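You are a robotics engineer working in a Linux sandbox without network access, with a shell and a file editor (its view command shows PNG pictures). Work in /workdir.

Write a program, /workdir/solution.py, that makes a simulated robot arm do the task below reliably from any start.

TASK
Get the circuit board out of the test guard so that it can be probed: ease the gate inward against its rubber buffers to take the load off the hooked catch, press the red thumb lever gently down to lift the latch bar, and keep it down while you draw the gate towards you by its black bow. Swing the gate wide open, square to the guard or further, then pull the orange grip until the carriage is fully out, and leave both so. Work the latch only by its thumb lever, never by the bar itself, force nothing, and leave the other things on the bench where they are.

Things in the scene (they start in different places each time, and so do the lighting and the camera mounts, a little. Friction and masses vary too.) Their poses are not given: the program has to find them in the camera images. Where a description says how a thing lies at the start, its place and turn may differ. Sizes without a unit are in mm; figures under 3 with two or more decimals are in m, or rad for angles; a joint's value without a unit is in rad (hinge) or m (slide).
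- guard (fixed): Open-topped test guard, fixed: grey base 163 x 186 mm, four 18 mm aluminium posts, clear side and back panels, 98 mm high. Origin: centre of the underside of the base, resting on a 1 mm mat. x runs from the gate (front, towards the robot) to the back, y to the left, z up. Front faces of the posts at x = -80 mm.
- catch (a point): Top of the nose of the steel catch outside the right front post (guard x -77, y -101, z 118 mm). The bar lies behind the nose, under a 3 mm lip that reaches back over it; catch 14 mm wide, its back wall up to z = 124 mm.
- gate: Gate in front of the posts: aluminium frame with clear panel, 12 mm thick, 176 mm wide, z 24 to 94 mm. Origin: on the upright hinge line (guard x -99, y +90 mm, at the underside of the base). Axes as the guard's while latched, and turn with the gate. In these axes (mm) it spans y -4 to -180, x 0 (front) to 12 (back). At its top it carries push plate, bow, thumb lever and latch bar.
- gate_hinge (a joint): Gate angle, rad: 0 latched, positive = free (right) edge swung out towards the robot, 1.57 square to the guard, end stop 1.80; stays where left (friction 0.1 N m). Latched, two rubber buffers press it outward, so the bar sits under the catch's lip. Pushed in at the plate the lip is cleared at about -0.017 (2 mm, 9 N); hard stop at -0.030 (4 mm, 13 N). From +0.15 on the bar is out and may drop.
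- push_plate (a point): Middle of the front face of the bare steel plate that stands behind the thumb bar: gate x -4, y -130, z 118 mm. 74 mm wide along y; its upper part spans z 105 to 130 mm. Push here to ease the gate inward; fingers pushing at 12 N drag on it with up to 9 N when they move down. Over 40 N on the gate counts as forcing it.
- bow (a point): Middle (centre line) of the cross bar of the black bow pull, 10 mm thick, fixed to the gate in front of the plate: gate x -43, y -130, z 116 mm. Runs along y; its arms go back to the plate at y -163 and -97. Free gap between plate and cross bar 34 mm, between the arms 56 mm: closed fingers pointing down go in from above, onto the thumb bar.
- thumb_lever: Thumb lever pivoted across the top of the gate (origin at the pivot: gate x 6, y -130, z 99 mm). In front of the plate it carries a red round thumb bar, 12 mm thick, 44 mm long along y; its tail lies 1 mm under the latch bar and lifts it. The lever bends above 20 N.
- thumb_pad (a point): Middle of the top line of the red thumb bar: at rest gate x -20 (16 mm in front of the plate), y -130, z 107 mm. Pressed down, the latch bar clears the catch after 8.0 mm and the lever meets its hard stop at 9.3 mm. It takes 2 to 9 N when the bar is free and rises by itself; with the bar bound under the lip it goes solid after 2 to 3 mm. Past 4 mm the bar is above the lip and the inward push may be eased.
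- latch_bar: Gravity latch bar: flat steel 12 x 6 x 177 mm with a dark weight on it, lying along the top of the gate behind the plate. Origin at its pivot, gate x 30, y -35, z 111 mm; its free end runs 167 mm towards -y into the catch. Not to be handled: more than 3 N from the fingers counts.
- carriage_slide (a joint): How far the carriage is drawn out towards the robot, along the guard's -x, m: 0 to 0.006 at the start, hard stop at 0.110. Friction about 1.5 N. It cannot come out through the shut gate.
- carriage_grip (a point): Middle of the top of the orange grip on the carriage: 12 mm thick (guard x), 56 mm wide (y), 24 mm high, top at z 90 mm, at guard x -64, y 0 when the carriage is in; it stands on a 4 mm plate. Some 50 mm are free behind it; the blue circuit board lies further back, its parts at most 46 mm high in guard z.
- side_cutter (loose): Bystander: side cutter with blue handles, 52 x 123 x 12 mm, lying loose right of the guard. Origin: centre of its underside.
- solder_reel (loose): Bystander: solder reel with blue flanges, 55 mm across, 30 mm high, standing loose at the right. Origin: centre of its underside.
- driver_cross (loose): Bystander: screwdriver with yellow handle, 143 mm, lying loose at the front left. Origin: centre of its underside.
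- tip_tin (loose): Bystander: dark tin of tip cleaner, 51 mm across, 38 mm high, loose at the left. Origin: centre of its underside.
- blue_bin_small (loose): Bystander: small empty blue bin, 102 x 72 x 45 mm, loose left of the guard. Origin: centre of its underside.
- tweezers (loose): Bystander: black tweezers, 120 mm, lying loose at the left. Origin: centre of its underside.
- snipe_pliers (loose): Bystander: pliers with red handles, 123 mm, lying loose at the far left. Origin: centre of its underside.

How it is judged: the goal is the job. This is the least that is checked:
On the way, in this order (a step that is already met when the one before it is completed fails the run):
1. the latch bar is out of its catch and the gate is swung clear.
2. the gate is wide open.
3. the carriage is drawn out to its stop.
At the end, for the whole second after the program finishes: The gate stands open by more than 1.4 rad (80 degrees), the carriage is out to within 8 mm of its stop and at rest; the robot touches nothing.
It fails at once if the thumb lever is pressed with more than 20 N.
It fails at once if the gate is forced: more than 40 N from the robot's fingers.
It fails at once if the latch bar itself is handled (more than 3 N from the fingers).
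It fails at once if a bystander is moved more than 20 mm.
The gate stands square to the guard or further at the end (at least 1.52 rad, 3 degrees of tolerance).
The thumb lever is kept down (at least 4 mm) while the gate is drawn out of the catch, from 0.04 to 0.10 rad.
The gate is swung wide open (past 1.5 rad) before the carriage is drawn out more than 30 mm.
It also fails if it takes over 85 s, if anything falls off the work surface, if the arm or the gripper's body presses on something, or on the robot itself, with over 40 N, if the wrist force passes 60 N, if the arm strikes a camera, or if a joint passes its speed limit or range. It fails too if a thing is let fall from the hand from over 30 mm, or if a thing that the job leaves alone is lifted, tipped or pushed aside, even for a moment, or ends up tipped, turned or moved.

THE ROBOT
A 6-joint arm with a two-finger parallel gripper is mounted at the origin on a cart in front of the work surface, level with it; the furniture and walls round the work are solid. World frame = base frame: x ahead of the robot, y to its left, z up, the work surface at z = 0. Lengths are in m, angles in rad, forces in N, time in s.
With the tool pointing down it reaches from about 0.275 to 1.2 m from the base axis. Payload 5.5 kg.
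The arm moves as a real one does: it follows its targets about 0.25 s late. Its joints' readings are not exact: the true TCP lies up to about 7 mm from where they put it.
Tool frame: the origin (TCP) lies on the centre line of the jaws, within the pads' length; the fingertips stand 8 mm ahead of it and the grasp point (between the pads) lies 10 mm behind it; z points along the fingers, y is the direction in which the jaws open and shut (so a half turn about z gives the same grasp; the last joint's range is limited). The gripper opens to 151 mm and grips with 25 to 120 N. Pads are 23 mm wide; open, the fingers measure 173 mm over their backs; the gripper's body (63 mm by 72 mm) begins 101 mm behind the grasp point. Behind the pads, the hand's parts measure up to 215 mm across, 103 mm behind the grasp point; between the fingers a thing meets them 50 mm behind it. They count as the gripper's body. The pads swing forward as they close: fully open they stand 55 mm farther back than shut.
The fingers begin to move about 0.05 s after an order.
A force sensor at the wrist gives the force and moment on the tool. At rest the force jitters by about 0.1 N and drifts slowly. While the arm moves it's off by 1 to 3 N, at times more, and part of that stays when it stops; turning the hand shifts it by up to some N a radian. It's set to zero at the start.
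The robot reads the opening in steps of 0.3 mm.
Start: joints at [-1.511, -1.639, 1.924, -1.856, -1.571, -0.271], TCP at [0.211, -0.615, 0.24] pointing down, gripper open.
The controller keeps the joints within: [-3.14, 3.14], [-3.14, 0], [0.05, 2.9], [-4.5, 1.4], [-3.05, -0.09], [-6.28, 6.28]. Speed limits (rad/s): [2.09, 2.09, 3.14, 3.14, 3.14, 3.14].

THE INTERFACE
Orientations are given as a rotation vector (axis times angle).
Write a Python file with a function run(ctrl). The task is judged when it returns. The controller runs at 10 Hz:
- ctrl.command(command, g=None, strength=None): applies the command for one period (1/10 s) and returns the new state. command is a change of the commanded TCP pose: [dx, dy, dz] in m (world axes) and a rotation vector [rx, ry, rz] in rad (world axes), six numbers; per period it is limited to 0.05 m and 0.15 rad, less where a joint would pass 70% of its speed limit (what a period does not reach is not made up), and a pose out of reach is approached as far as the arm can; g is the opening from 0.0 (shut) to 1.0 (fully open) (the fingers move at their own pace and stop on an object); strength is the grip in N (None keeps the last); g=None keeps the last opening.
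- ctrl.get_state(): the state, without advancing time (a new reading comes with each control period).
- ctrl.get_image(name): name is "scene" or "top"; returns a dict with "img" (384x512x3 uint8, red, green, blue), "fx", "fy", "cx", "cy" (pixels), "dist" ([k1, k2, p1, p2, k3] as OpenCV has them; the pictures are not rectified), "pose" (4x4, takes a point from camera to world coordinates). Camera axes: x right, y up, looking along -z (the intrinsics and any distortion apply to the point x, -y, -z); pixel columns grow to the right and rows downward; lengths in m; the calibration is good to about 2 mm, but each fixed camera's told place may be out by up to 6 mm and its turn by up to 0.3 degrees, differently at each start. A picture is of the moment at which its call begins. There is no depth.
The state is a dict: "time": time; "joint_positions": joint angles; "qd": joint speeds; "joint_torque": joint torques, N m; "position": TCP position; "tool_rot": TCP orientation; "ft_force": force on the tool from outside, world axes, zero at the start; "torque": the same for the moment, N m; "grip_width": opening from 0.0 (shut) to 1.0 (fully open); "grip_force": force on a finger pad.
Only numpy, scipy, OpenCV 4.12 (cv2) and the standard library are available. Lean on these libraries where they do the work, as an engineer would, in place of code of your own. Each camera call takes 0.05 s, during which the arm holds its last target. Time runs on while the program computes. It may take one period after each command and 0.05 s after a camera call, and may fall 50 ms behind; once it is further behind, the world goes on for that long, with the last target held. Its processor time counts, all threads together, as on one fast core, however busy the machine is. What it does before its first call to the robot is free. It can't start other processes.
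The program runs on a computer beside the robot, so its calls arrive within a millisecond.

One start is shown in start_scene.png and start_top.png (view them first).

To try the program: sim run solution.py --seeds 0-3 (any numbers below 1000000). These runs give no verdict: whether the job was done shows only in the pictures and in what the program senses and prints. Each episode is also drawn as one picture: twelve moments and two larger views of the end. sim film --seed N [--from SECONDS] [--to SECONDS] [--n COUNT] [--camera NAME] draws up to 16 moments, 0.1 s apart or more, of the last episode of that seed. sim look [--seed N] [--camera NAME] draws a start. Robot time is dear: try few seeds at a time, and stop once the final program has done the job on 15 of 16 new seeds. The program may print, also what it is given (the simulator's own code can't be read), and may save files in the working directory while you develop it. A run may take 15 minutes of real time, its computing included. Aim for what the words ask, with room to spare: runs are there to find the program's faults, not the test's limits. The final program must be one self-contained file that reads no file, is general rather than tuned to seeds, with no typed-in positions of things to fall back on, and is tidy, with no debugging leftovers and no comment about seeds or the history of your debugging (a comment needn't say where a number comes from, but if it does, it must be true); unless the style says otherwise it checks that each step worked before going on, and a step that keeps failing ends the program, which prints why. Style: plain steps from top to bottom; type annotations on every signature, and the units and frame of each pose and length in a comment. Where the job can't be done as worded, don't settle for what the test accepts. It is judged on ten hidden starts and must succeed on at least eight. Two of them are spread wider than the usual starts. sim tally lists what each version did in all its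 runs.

View /workdir/start_scene.png

View /workdir/start_top.png

```bash
cd /workdir; ls -la; sim --help; sim run --help; sim look --help; sim film --help; nproc; python3 -V
```

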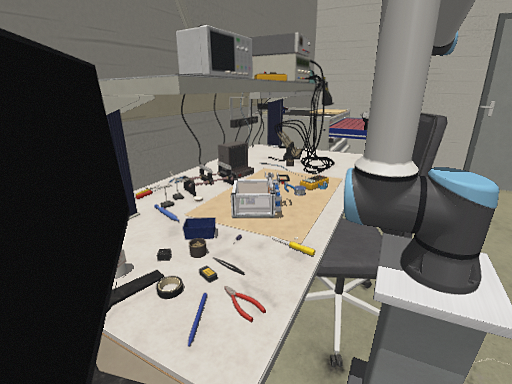

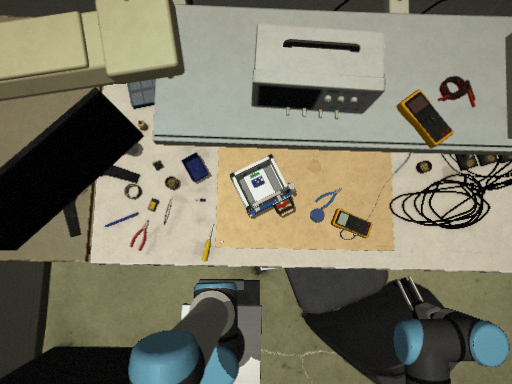

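```text
total 640
drwxr-xr-x  3 agent agent   4096 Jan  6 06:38 .
drwxr-xr-x 23 root  root    4096 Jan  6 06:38 ..
drwxr-xr-x  2 agent agent   4096 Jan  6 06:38 pics
-rw-r--r--  1 agent agent 311379 Jan  1  1970 start_scene.png
-rw-r--r--  1 agent agent 323992 Jan  1  1970 start_top.png
usage: sim [-h] {run,look,film,tally} ...

positional arguments:
  {run,look,film,tally}

options:
  -h, --help            show this help message and exit
usage: sim run [-h] [--seeds SEEDS] [--film] program

positional arguments:
  program

options:
  -h, --help     show this help message and exit
  --seeds SEEDS
  --film
usage: sim look [-h] [--seed SEED] [--camera CAMERA]

options:
  -h, --help       show this help message and exit
  --seed SEED
  --camera CAMERA
usage: sim film [-h] [--seed SEED] [--from START] [--to STOP] [--n N]
                [--camera CAMERA]

options:
  -h, --help       show this help message and exit
  --seed SEED
  --from START
  --to STOP
  --n N
  --camera CAMERA
4
Python 3.13.15
```

```bash
cd /workdir; mkdir -p dev; cat > dev/grab.py <<'E'
import numpy as np, cv2, pickle, time, os
def run(ctrl):
    s=ctrl.get_state(); 
    d={n:ctrl.get_image(n) for n in ("scene","top")}
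    d2={n:ctrl.get_image(n) for n in ("scene","top")}
    k=len([f for f in os.listdir('/workdir/dev') if f.startswith('g_')])
    pickle.dump((s,d,d2),open(f'/workdir/dev/g_{k}.pkl','wb'))
    np.set_printoptions(precision=4,suppress=True)
    print(k,s)
    for n in d: print(n,{a:b for a,b in d[n].items() if a!='img'})
E
sim run dev/grab.py --seeds 0-1; ls dev pics
python3 -c "
import cv2
a=cv2.imread('start_top.png')[140:236,216:312];b=cv2.imread('start_scene.png')[150:246,208:304]
import numpy as np
cv2.imwrite('dev/z.png',np.hstack([cv2.resize(x,None,fx=8,fy=8,interpolation=cv2.INTER_CUBIC) for x in (a,b)]))"
```

View /workdir/dev/z.png

```text
seed 0: ran (1.5 s)
  peaks (forces smoothed over 0.04 s; joint_speed as a share of its limit): {'wrist_N': 0.04, 'joint_speed': 0.0}
  printed:
    1 {'time': 0.0, 'joint_positions': array([-1.511 , -1.6387,  1.9242, -1.8563, -1.5708, -0.271 ]), 'qd': array([ 0.0005, -0.0004, -0.0012, -0.0008, -0.0008, -0.    ]), 'joint_torque': array([  0.0194, -40.6571, -47.0587,  -4.5314,  -0.0057,   0.0098]), 'position': array([ 0.2111, -0.6148,  0.24  ]), 'tool_rot': array([-2.5569,  1.8253,  0.    ]), 'ft_force': array([0., 0., 0.]), 'torque': array([-0.    , -0.0005,  0.0003]), 'grip_force': 0.0, 'grip_width': 0.9990716180371354}
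    scene {'fx': 267.3419807565629, 'fy': 267.3419807565629, 'cx': 254.66800382297632, 'cy': 190.00697657574815, 'dist': array([-0.0501,  0.    ,  0.    ,  0.    ,  0.    ]), 'pose': array([[-0.9136,  0.1243, -0.3872,  0.1885],
           [-0.406 , -0.3338,  0.8507,  0.722 ],
           [-0.0235,  0.9344,  0.3554,  0.4415],
           [ 0.    ,  0.    ,  0.    ,  1.    ]])}
    top {'fx': 350.80201755130065, 'fy': 350.80201755130065, 'cx': 255.34876423733374, 'cy': 193.2383497773565, 'dist': array([0.0276, 0.    , 0.    , 0.    , 0.    ]), 'pose': array([[ 0.0026,  0.9916, -0.1296,  0.4252],
           [-1.    ,  0.0029,  0.0015, -0.0838],
           [ 0.0019,  0.1296,  0.9916,  1.4582],
           [ 0.    ,  0.    ,  0.    ,  1.    ]])}
seed 1: ran (1.5 s)
  peaks (forces smoothed over 0.04 s; joint_speed as a share of its limit): {'wrist_N': 0.04, 'joint_speed': 0.0}
  printed:
    0 {'time': 0.0, 'joint_positions': array([-1.511 , -1.6387,  1.9242, -1.8563, -1.5708, -0.271 ]), 'qd': array([-0.0003,  0.0002, -0.001 , -0.0003,  0.0015,  0.001 ]), 'joint_torque': array([  0.0247, -40.6894, -47.0465,  -4.5277,   0.0215,   0.0228]), 'position': array([ 0.2111, -0.6148,  0.24  ]), 'tool_rot': array([ 2.5569, -1.8254,  0.    ]), 'ft_force': array([0., 0., 0.]), 'torque': array([0.0061, 0.004 , 0.0023]), 'grip_force': 0.0, 'grip_width': 0.9990716180371354}
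    scene {'fx': 267.3419807565629, 'fy': 267.3419807565629, 'cx': 254.66800382297632, 'cy': 190.00697657574815, 'dist': array([-0.0501,  0.    ,  0.    ,  0.    ,  0.    ]), 'pose': array([[-0.8965,  0.1572, -0.4143,  0.2046],
           [-0.4431, -0.3275,  0.8345,  0.7404],
           [-0.0044,  0.9317,  0.3633,  0.4442],
           [ 0.    ,  0.    ,  0.    ,  1.    ]])}
    top {'fx': 350.80201755130065, 'fy': 350.80201755130065, 'cx': 255.34876423733374, 'cy': 193.2383497773565, 'dist': array([0.0276, 0.    , 0.    , 0.    , 0.    ]), 'pose': array([[-0.0192,  0.9942, -0.1062,  0.425 ],
           [-0.9998, -0.0187,  0.0061, -0.0945],
           [ 0.0041,  0.1063,  0.9943,  1.4537],
           [ 0.    ,  0.    ,  0.    ,  1.    ]])}
2 run
dev:
g_0.pkl
g_1.pkl
grab.py

pics:
```

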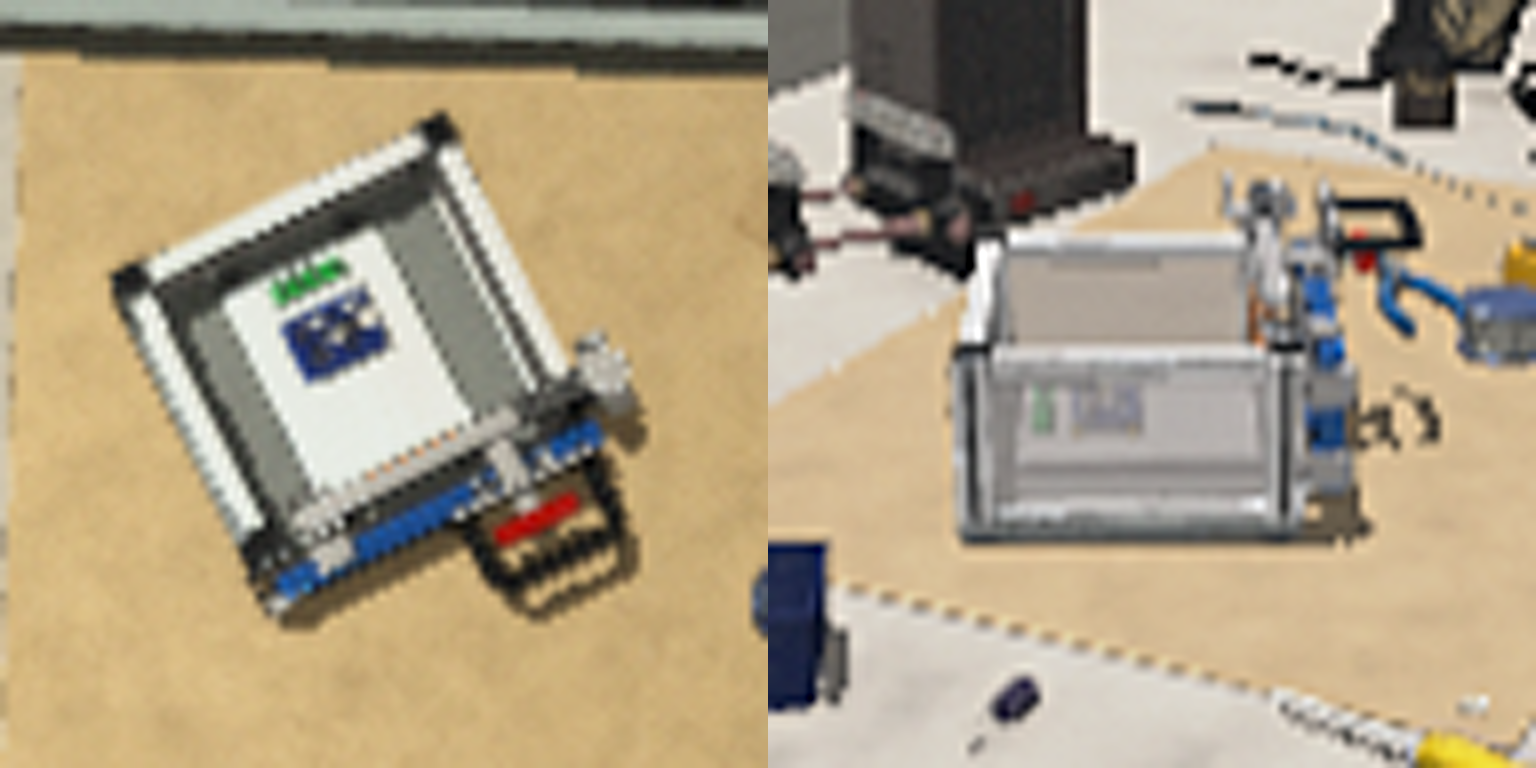

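```bash
cd /workdir; rm dev/g_*; cat > dev/grab.py <<'E'
import numpy as np, cv2, pickle, time, os
def run(ctrl):
    s=ctrl.get_state(); 
    d={n:ctrl.get_image(n) for n in ("scene","top")}
    d2={n:ctrl.get_image(n) for n in ("scene","top")}
    k=int(abs(d['top']['pose'][0,3])*1e7)%100000
    pickle.dump((s,d,d2),open(f'/workdir/dev/g_{k}.pkl','wb'))
    print('id',k)
E
sim run dev/grab.py --seeds 0-15 | grep -E "seed|id" | paste - - | tee dev/ids.txt
python3 - <<'E'
import re,os,pickle,cv2,numpy as np
T=[];S=[]
for l in open('dev/ids.txt'):
    m=re.match(r'seed (\d+).*id (\d+)',l)
    if not m: continue
    os.rename(f'dev/g_{m[2]}.pkl',f'dev/s{m[1]}.pkl')
    s,d,d2=pickle.load(open(f'dev/s{m[1]}.pkl','rb'))
    T.append(cv2.resize(d['top']['img'][120:280,180:360,::-1],None,fx=2.4,fy=2.4,interpolation=cv2.INTER_CUBIC))
print(np.abs(d['top']['img'].astype(int)-d2['top']['img']).mean())
cv2.imwrite('dev/z.png',np.vstack([np.hstack(T[i:i+4]) for i in range(0,16,4)]))
E
sim look --seed 0; sim look --seed 0 --camera foo; ls pics
```

View /workdir/dev/z.png

```text
seed 0: ran (1.5 s)	    id 52328
seed 1: ran (1.5 s)	    id 50090
seed 2: ran (1.5 s)	    id 12809
seed 3: ran (1.5 s)	    id 65312
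seed 4: ran (1.5 s)	    id 71991
seed 5: ran (1.5 s)	    id 16182
seed 6: ran (1.5 s)	    id 93982
seed 7: ran (1.5 s)	    id 63290
seed 8: ran (1.5 s)	    id 4898
seed 9: ran (1.5 s)	    id 92196
seed 10: ran (1.5 s)	    id 42300
seed 11: ran (1.5 s)	    id 25362
seed 12: ran (1.5 s)	    id 62080
seed 13: ran (1.5 s)	    id 53769
seed 14: ran (1.5 s)	    id 13641
seed 15: ran (1.5 s)	    id 51267
2.178064982096354
picture: /workdir/pics/look_1.png
look_1.png
refused: cameras: scene, top
```

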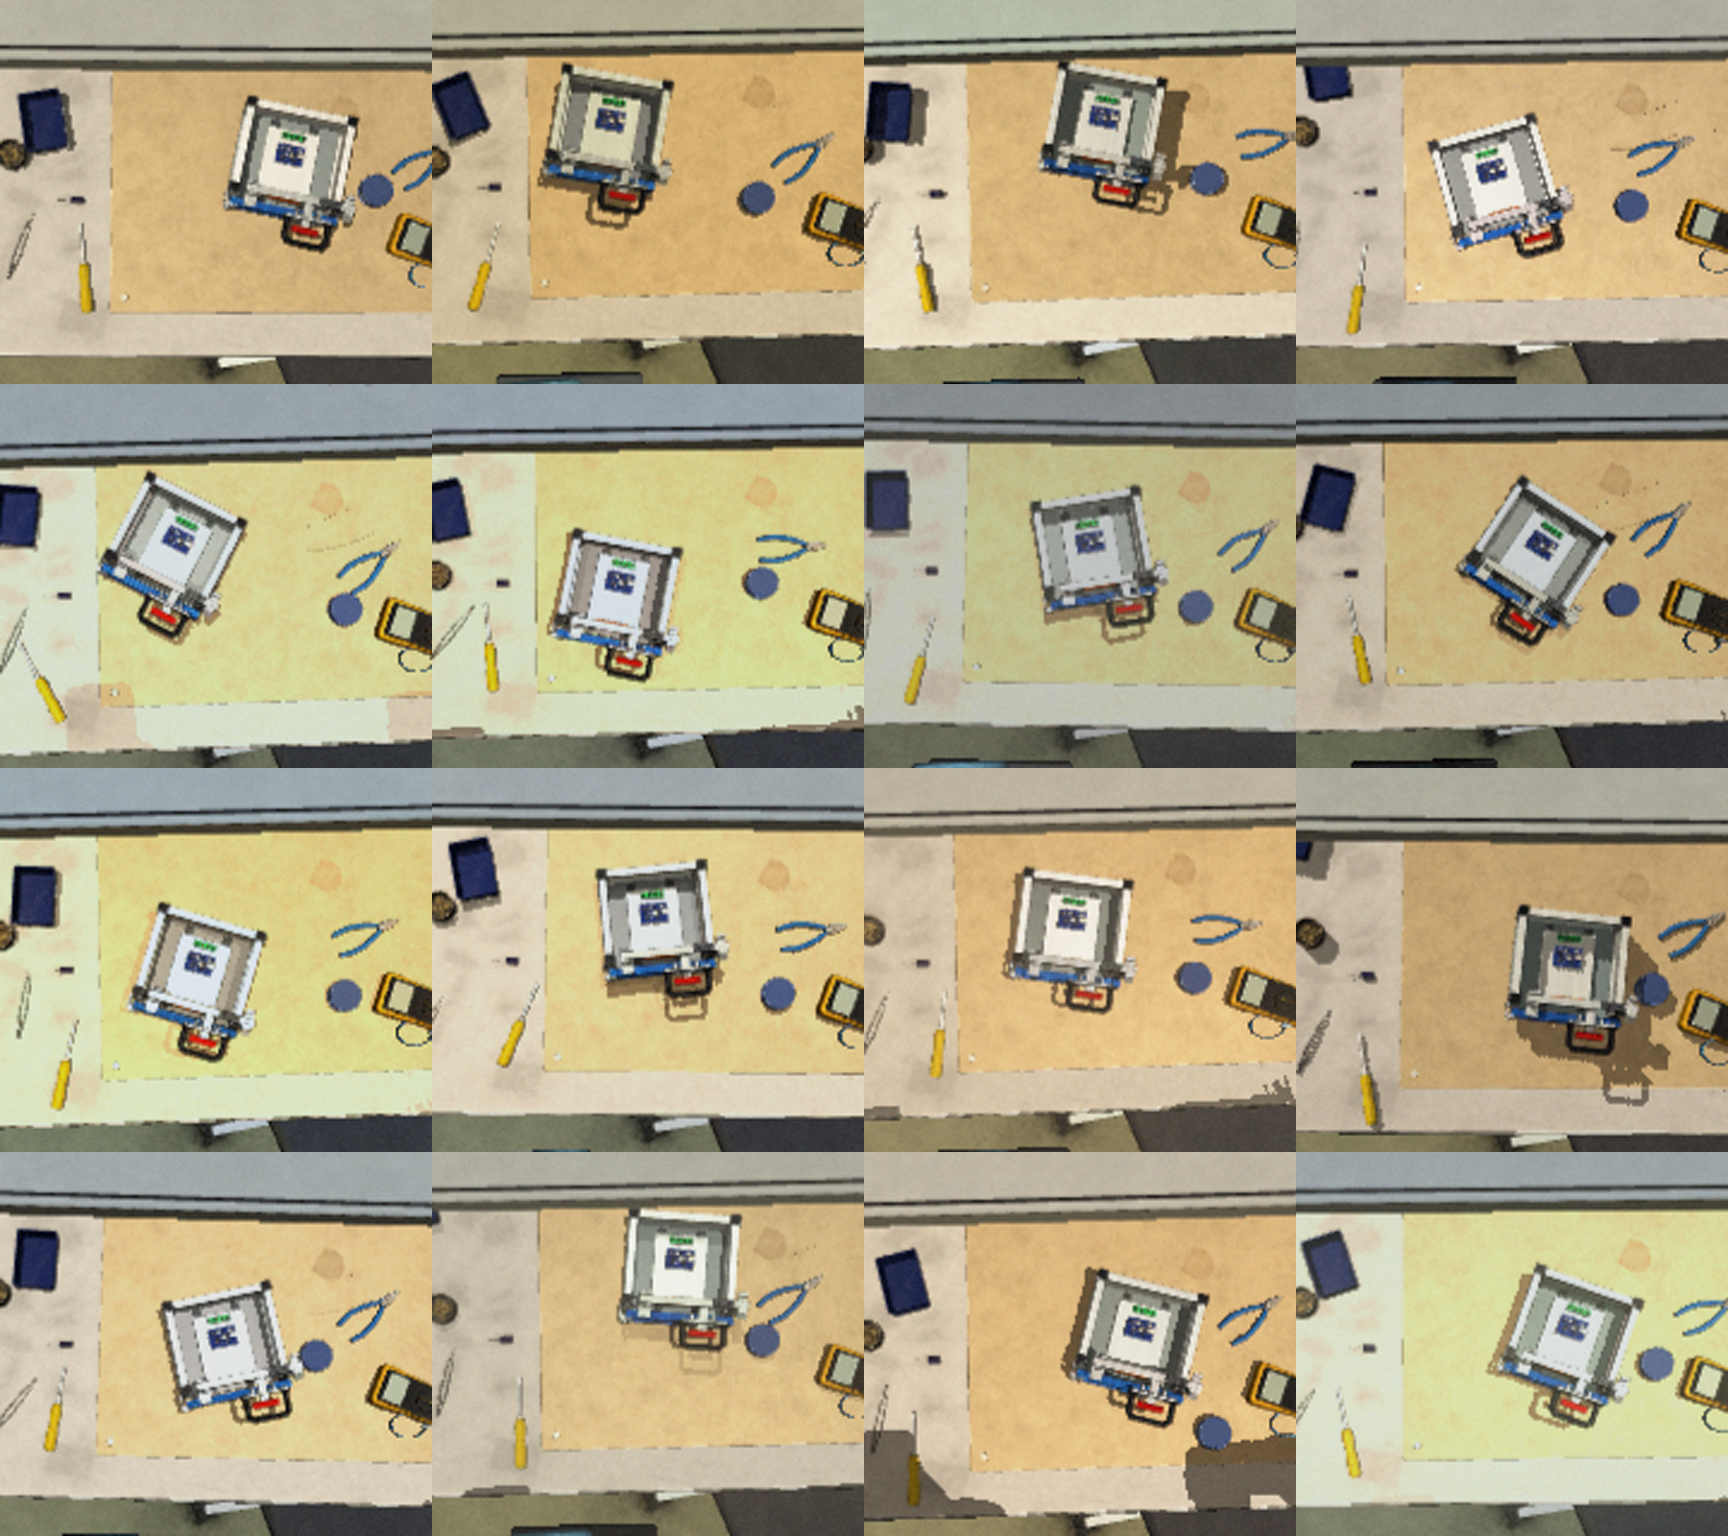

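```bash
cd /workdir; cat > dev/avg.py <<'E'
import numpy as np, cv2, pickle
from scipy import ndimage, optimize
def project(c,P):
    T=np.linalg.inv(c['pose']); q=P@T[:3,:3].T+T[:3,3]
    x=q[...,0]/-q[...,2]; y=q[...,1]/q[...,2]; k=1+c['dist'][0]*(x*x+y*y)
    return np.stack([c['fx']*x*k+c['cx'],c['fy']*y*k+c['cy']],-1)
def rect(c,pose,z,xs,ys,img=None):
    X,Y=np.meshgrid(xs,ys,indexing='ij'); a=pose[2]
    P=np.stack([pose[0]+np.cos(a)*X-np.sin(a)*Y,pose[1]+np.sin(a)*X+np.cos(a)*Y,X*0+z],-1)
    uv=project(c,P).astype(np.float32)
    return cv2.remap((c['img'] if img is None else img).astype(np.float32),uv[...,0],uv[...,1],cv2.INTER_LINEAR)
if __name__=='__main__':
  C=[pickle.load(open(f'dev/s{i}.pkl','rb'))[1]['top'] for i in range(16)]
  poses=[]
  for c in C:
    xs=np.arange(.3,.85,.001);ys=np.arange(-.4,.2,.001)
    im=rect(c,(0,0,0),.1,xs,ys); r,g,b=im.transpose(2,0,1)
    red=(r>2.2*g)&(r>2.2*b)&(r>90); n,l,st,ce=cv2.connectedComponentsWithStats(red.astype(np.uint8)); k=1+st[1:,4].argmax()
    p=np.array([xs[0]+ce[k,1]*.001,ys[0]+ce[k,0]*.001])
    blue=(b>1.8*r)&(b>110)&(g>1.2*r); I,J=np.nonzero(blue); Q=np.c_[xs[I],ys[J]]; Q=Q[np.linalg.norm(Q-p,axis=1)<.14]
    best=max(np.arange(-1,1,.005),key=lambda a:(np.abs((Q-p)@[np.cos(a),np.sin(a)]-.022)<.006).sum())
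    R=np.array([[np.cos(best),-np.sin(best)],[np.sin(best),np.cos(best)]])
    poses.append(np.r_[p-R@[-.119,-.04],best])
  xs=np.arange(.11,-.17,-.001);ys=np.arange(.13,-.13,-.001)
  def nrm(a): return (a-a.mean((0,1)))/a.std((0,1))
  for it in range(3):
    A=np.mean([nrm(rect(c,p,.1,xs,ys)) for c,p in zip(C,poses)],0)
    m=np.zeros(A.shape[:2],bool); m[25:215,35:225]=1; m[50:180,60:200]=0; m[215:255,135:205]=1
    for i,c in enumerate(C):
        poses[i]=optimize.least_squares(lambda p:(nrm(rect(c,p,.1,xs,ys))-A)[m].ravel(),poses[i],diff_step=None,x_scale=[1,1,10],jac=lambda p:np.stack([((nrm(rect(c,p+d,.1,xs,ys))-nrm(rect(c,p-d,.1,xs,ys)))[m].ravel())/(2*d.sum()) for d in np.diag([.001,.001,.01])],1),max_nfev=8).x
  print(np.round(poses,4)); np.save('dev/poses.npy',poses)
  A=np.mean([rect(c,p,.1,xs,ys) for c,p in zip(C,poses)],0); np.save('dev/A.npy',A)
  o=cv2.resize(A[...,::-1].astype(np.uint8),None,fx=4,fy=4,interpolation=cv2.INTER_CUBIC)
  for v in range(-160,111,20): cv2.putText(o,str(v),(0,(110-v)*4+6),0,.4,(0,0,0)); cv2.line(o,(35,(110-v)*4+2),(50,(110-v)*4+2),(0,0,0))
  for v in range(-120,121,20): cv2.putText(o,str(v),((130-v)*4-10,12),0,.4,(0,0,0)); cv2.line(o,((130-v)*4+2,15),((130-v)*4+2,30),(0,0,0))
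  cv2.imwrite('dev/z.png',o)
E
python3 dev/avg.py
```

View /workdir/dev/z.png

View /workdir/pics/look_1.png

```text
[[ 0.6407 -0.2723 -0.2348]
 [ 0.6627 -0.1026 -0.2201]
 [ 0.6873 -0.2028 -0.2415]
 [ 0.5899 -0.1294  0.2259]
 [ 0.6417 -0.1017 -0.5417]
 [ 0.5512 -0.1133 -0.2464]
 [ 0.6171 -0.1897  0.1495]
 [ 0.6013 -0.2287 -0.6297]
 [ 0.5628 -0.1405 -0.3509]
 [ 0.6519 -0.1558  0.0734]
 [ 0.6247 -0.1694 -0.1843]
 [ 0.5796 -0.2502 -0.1277]
 [ 0.5799 -0.1821  0.2   ]
 [ 0.6904 -0.2091 -0.1243]
 [ 0.5985 -0.254  -0.3032]
 [ 0.5884 -0.2511 -0.3836]]
```

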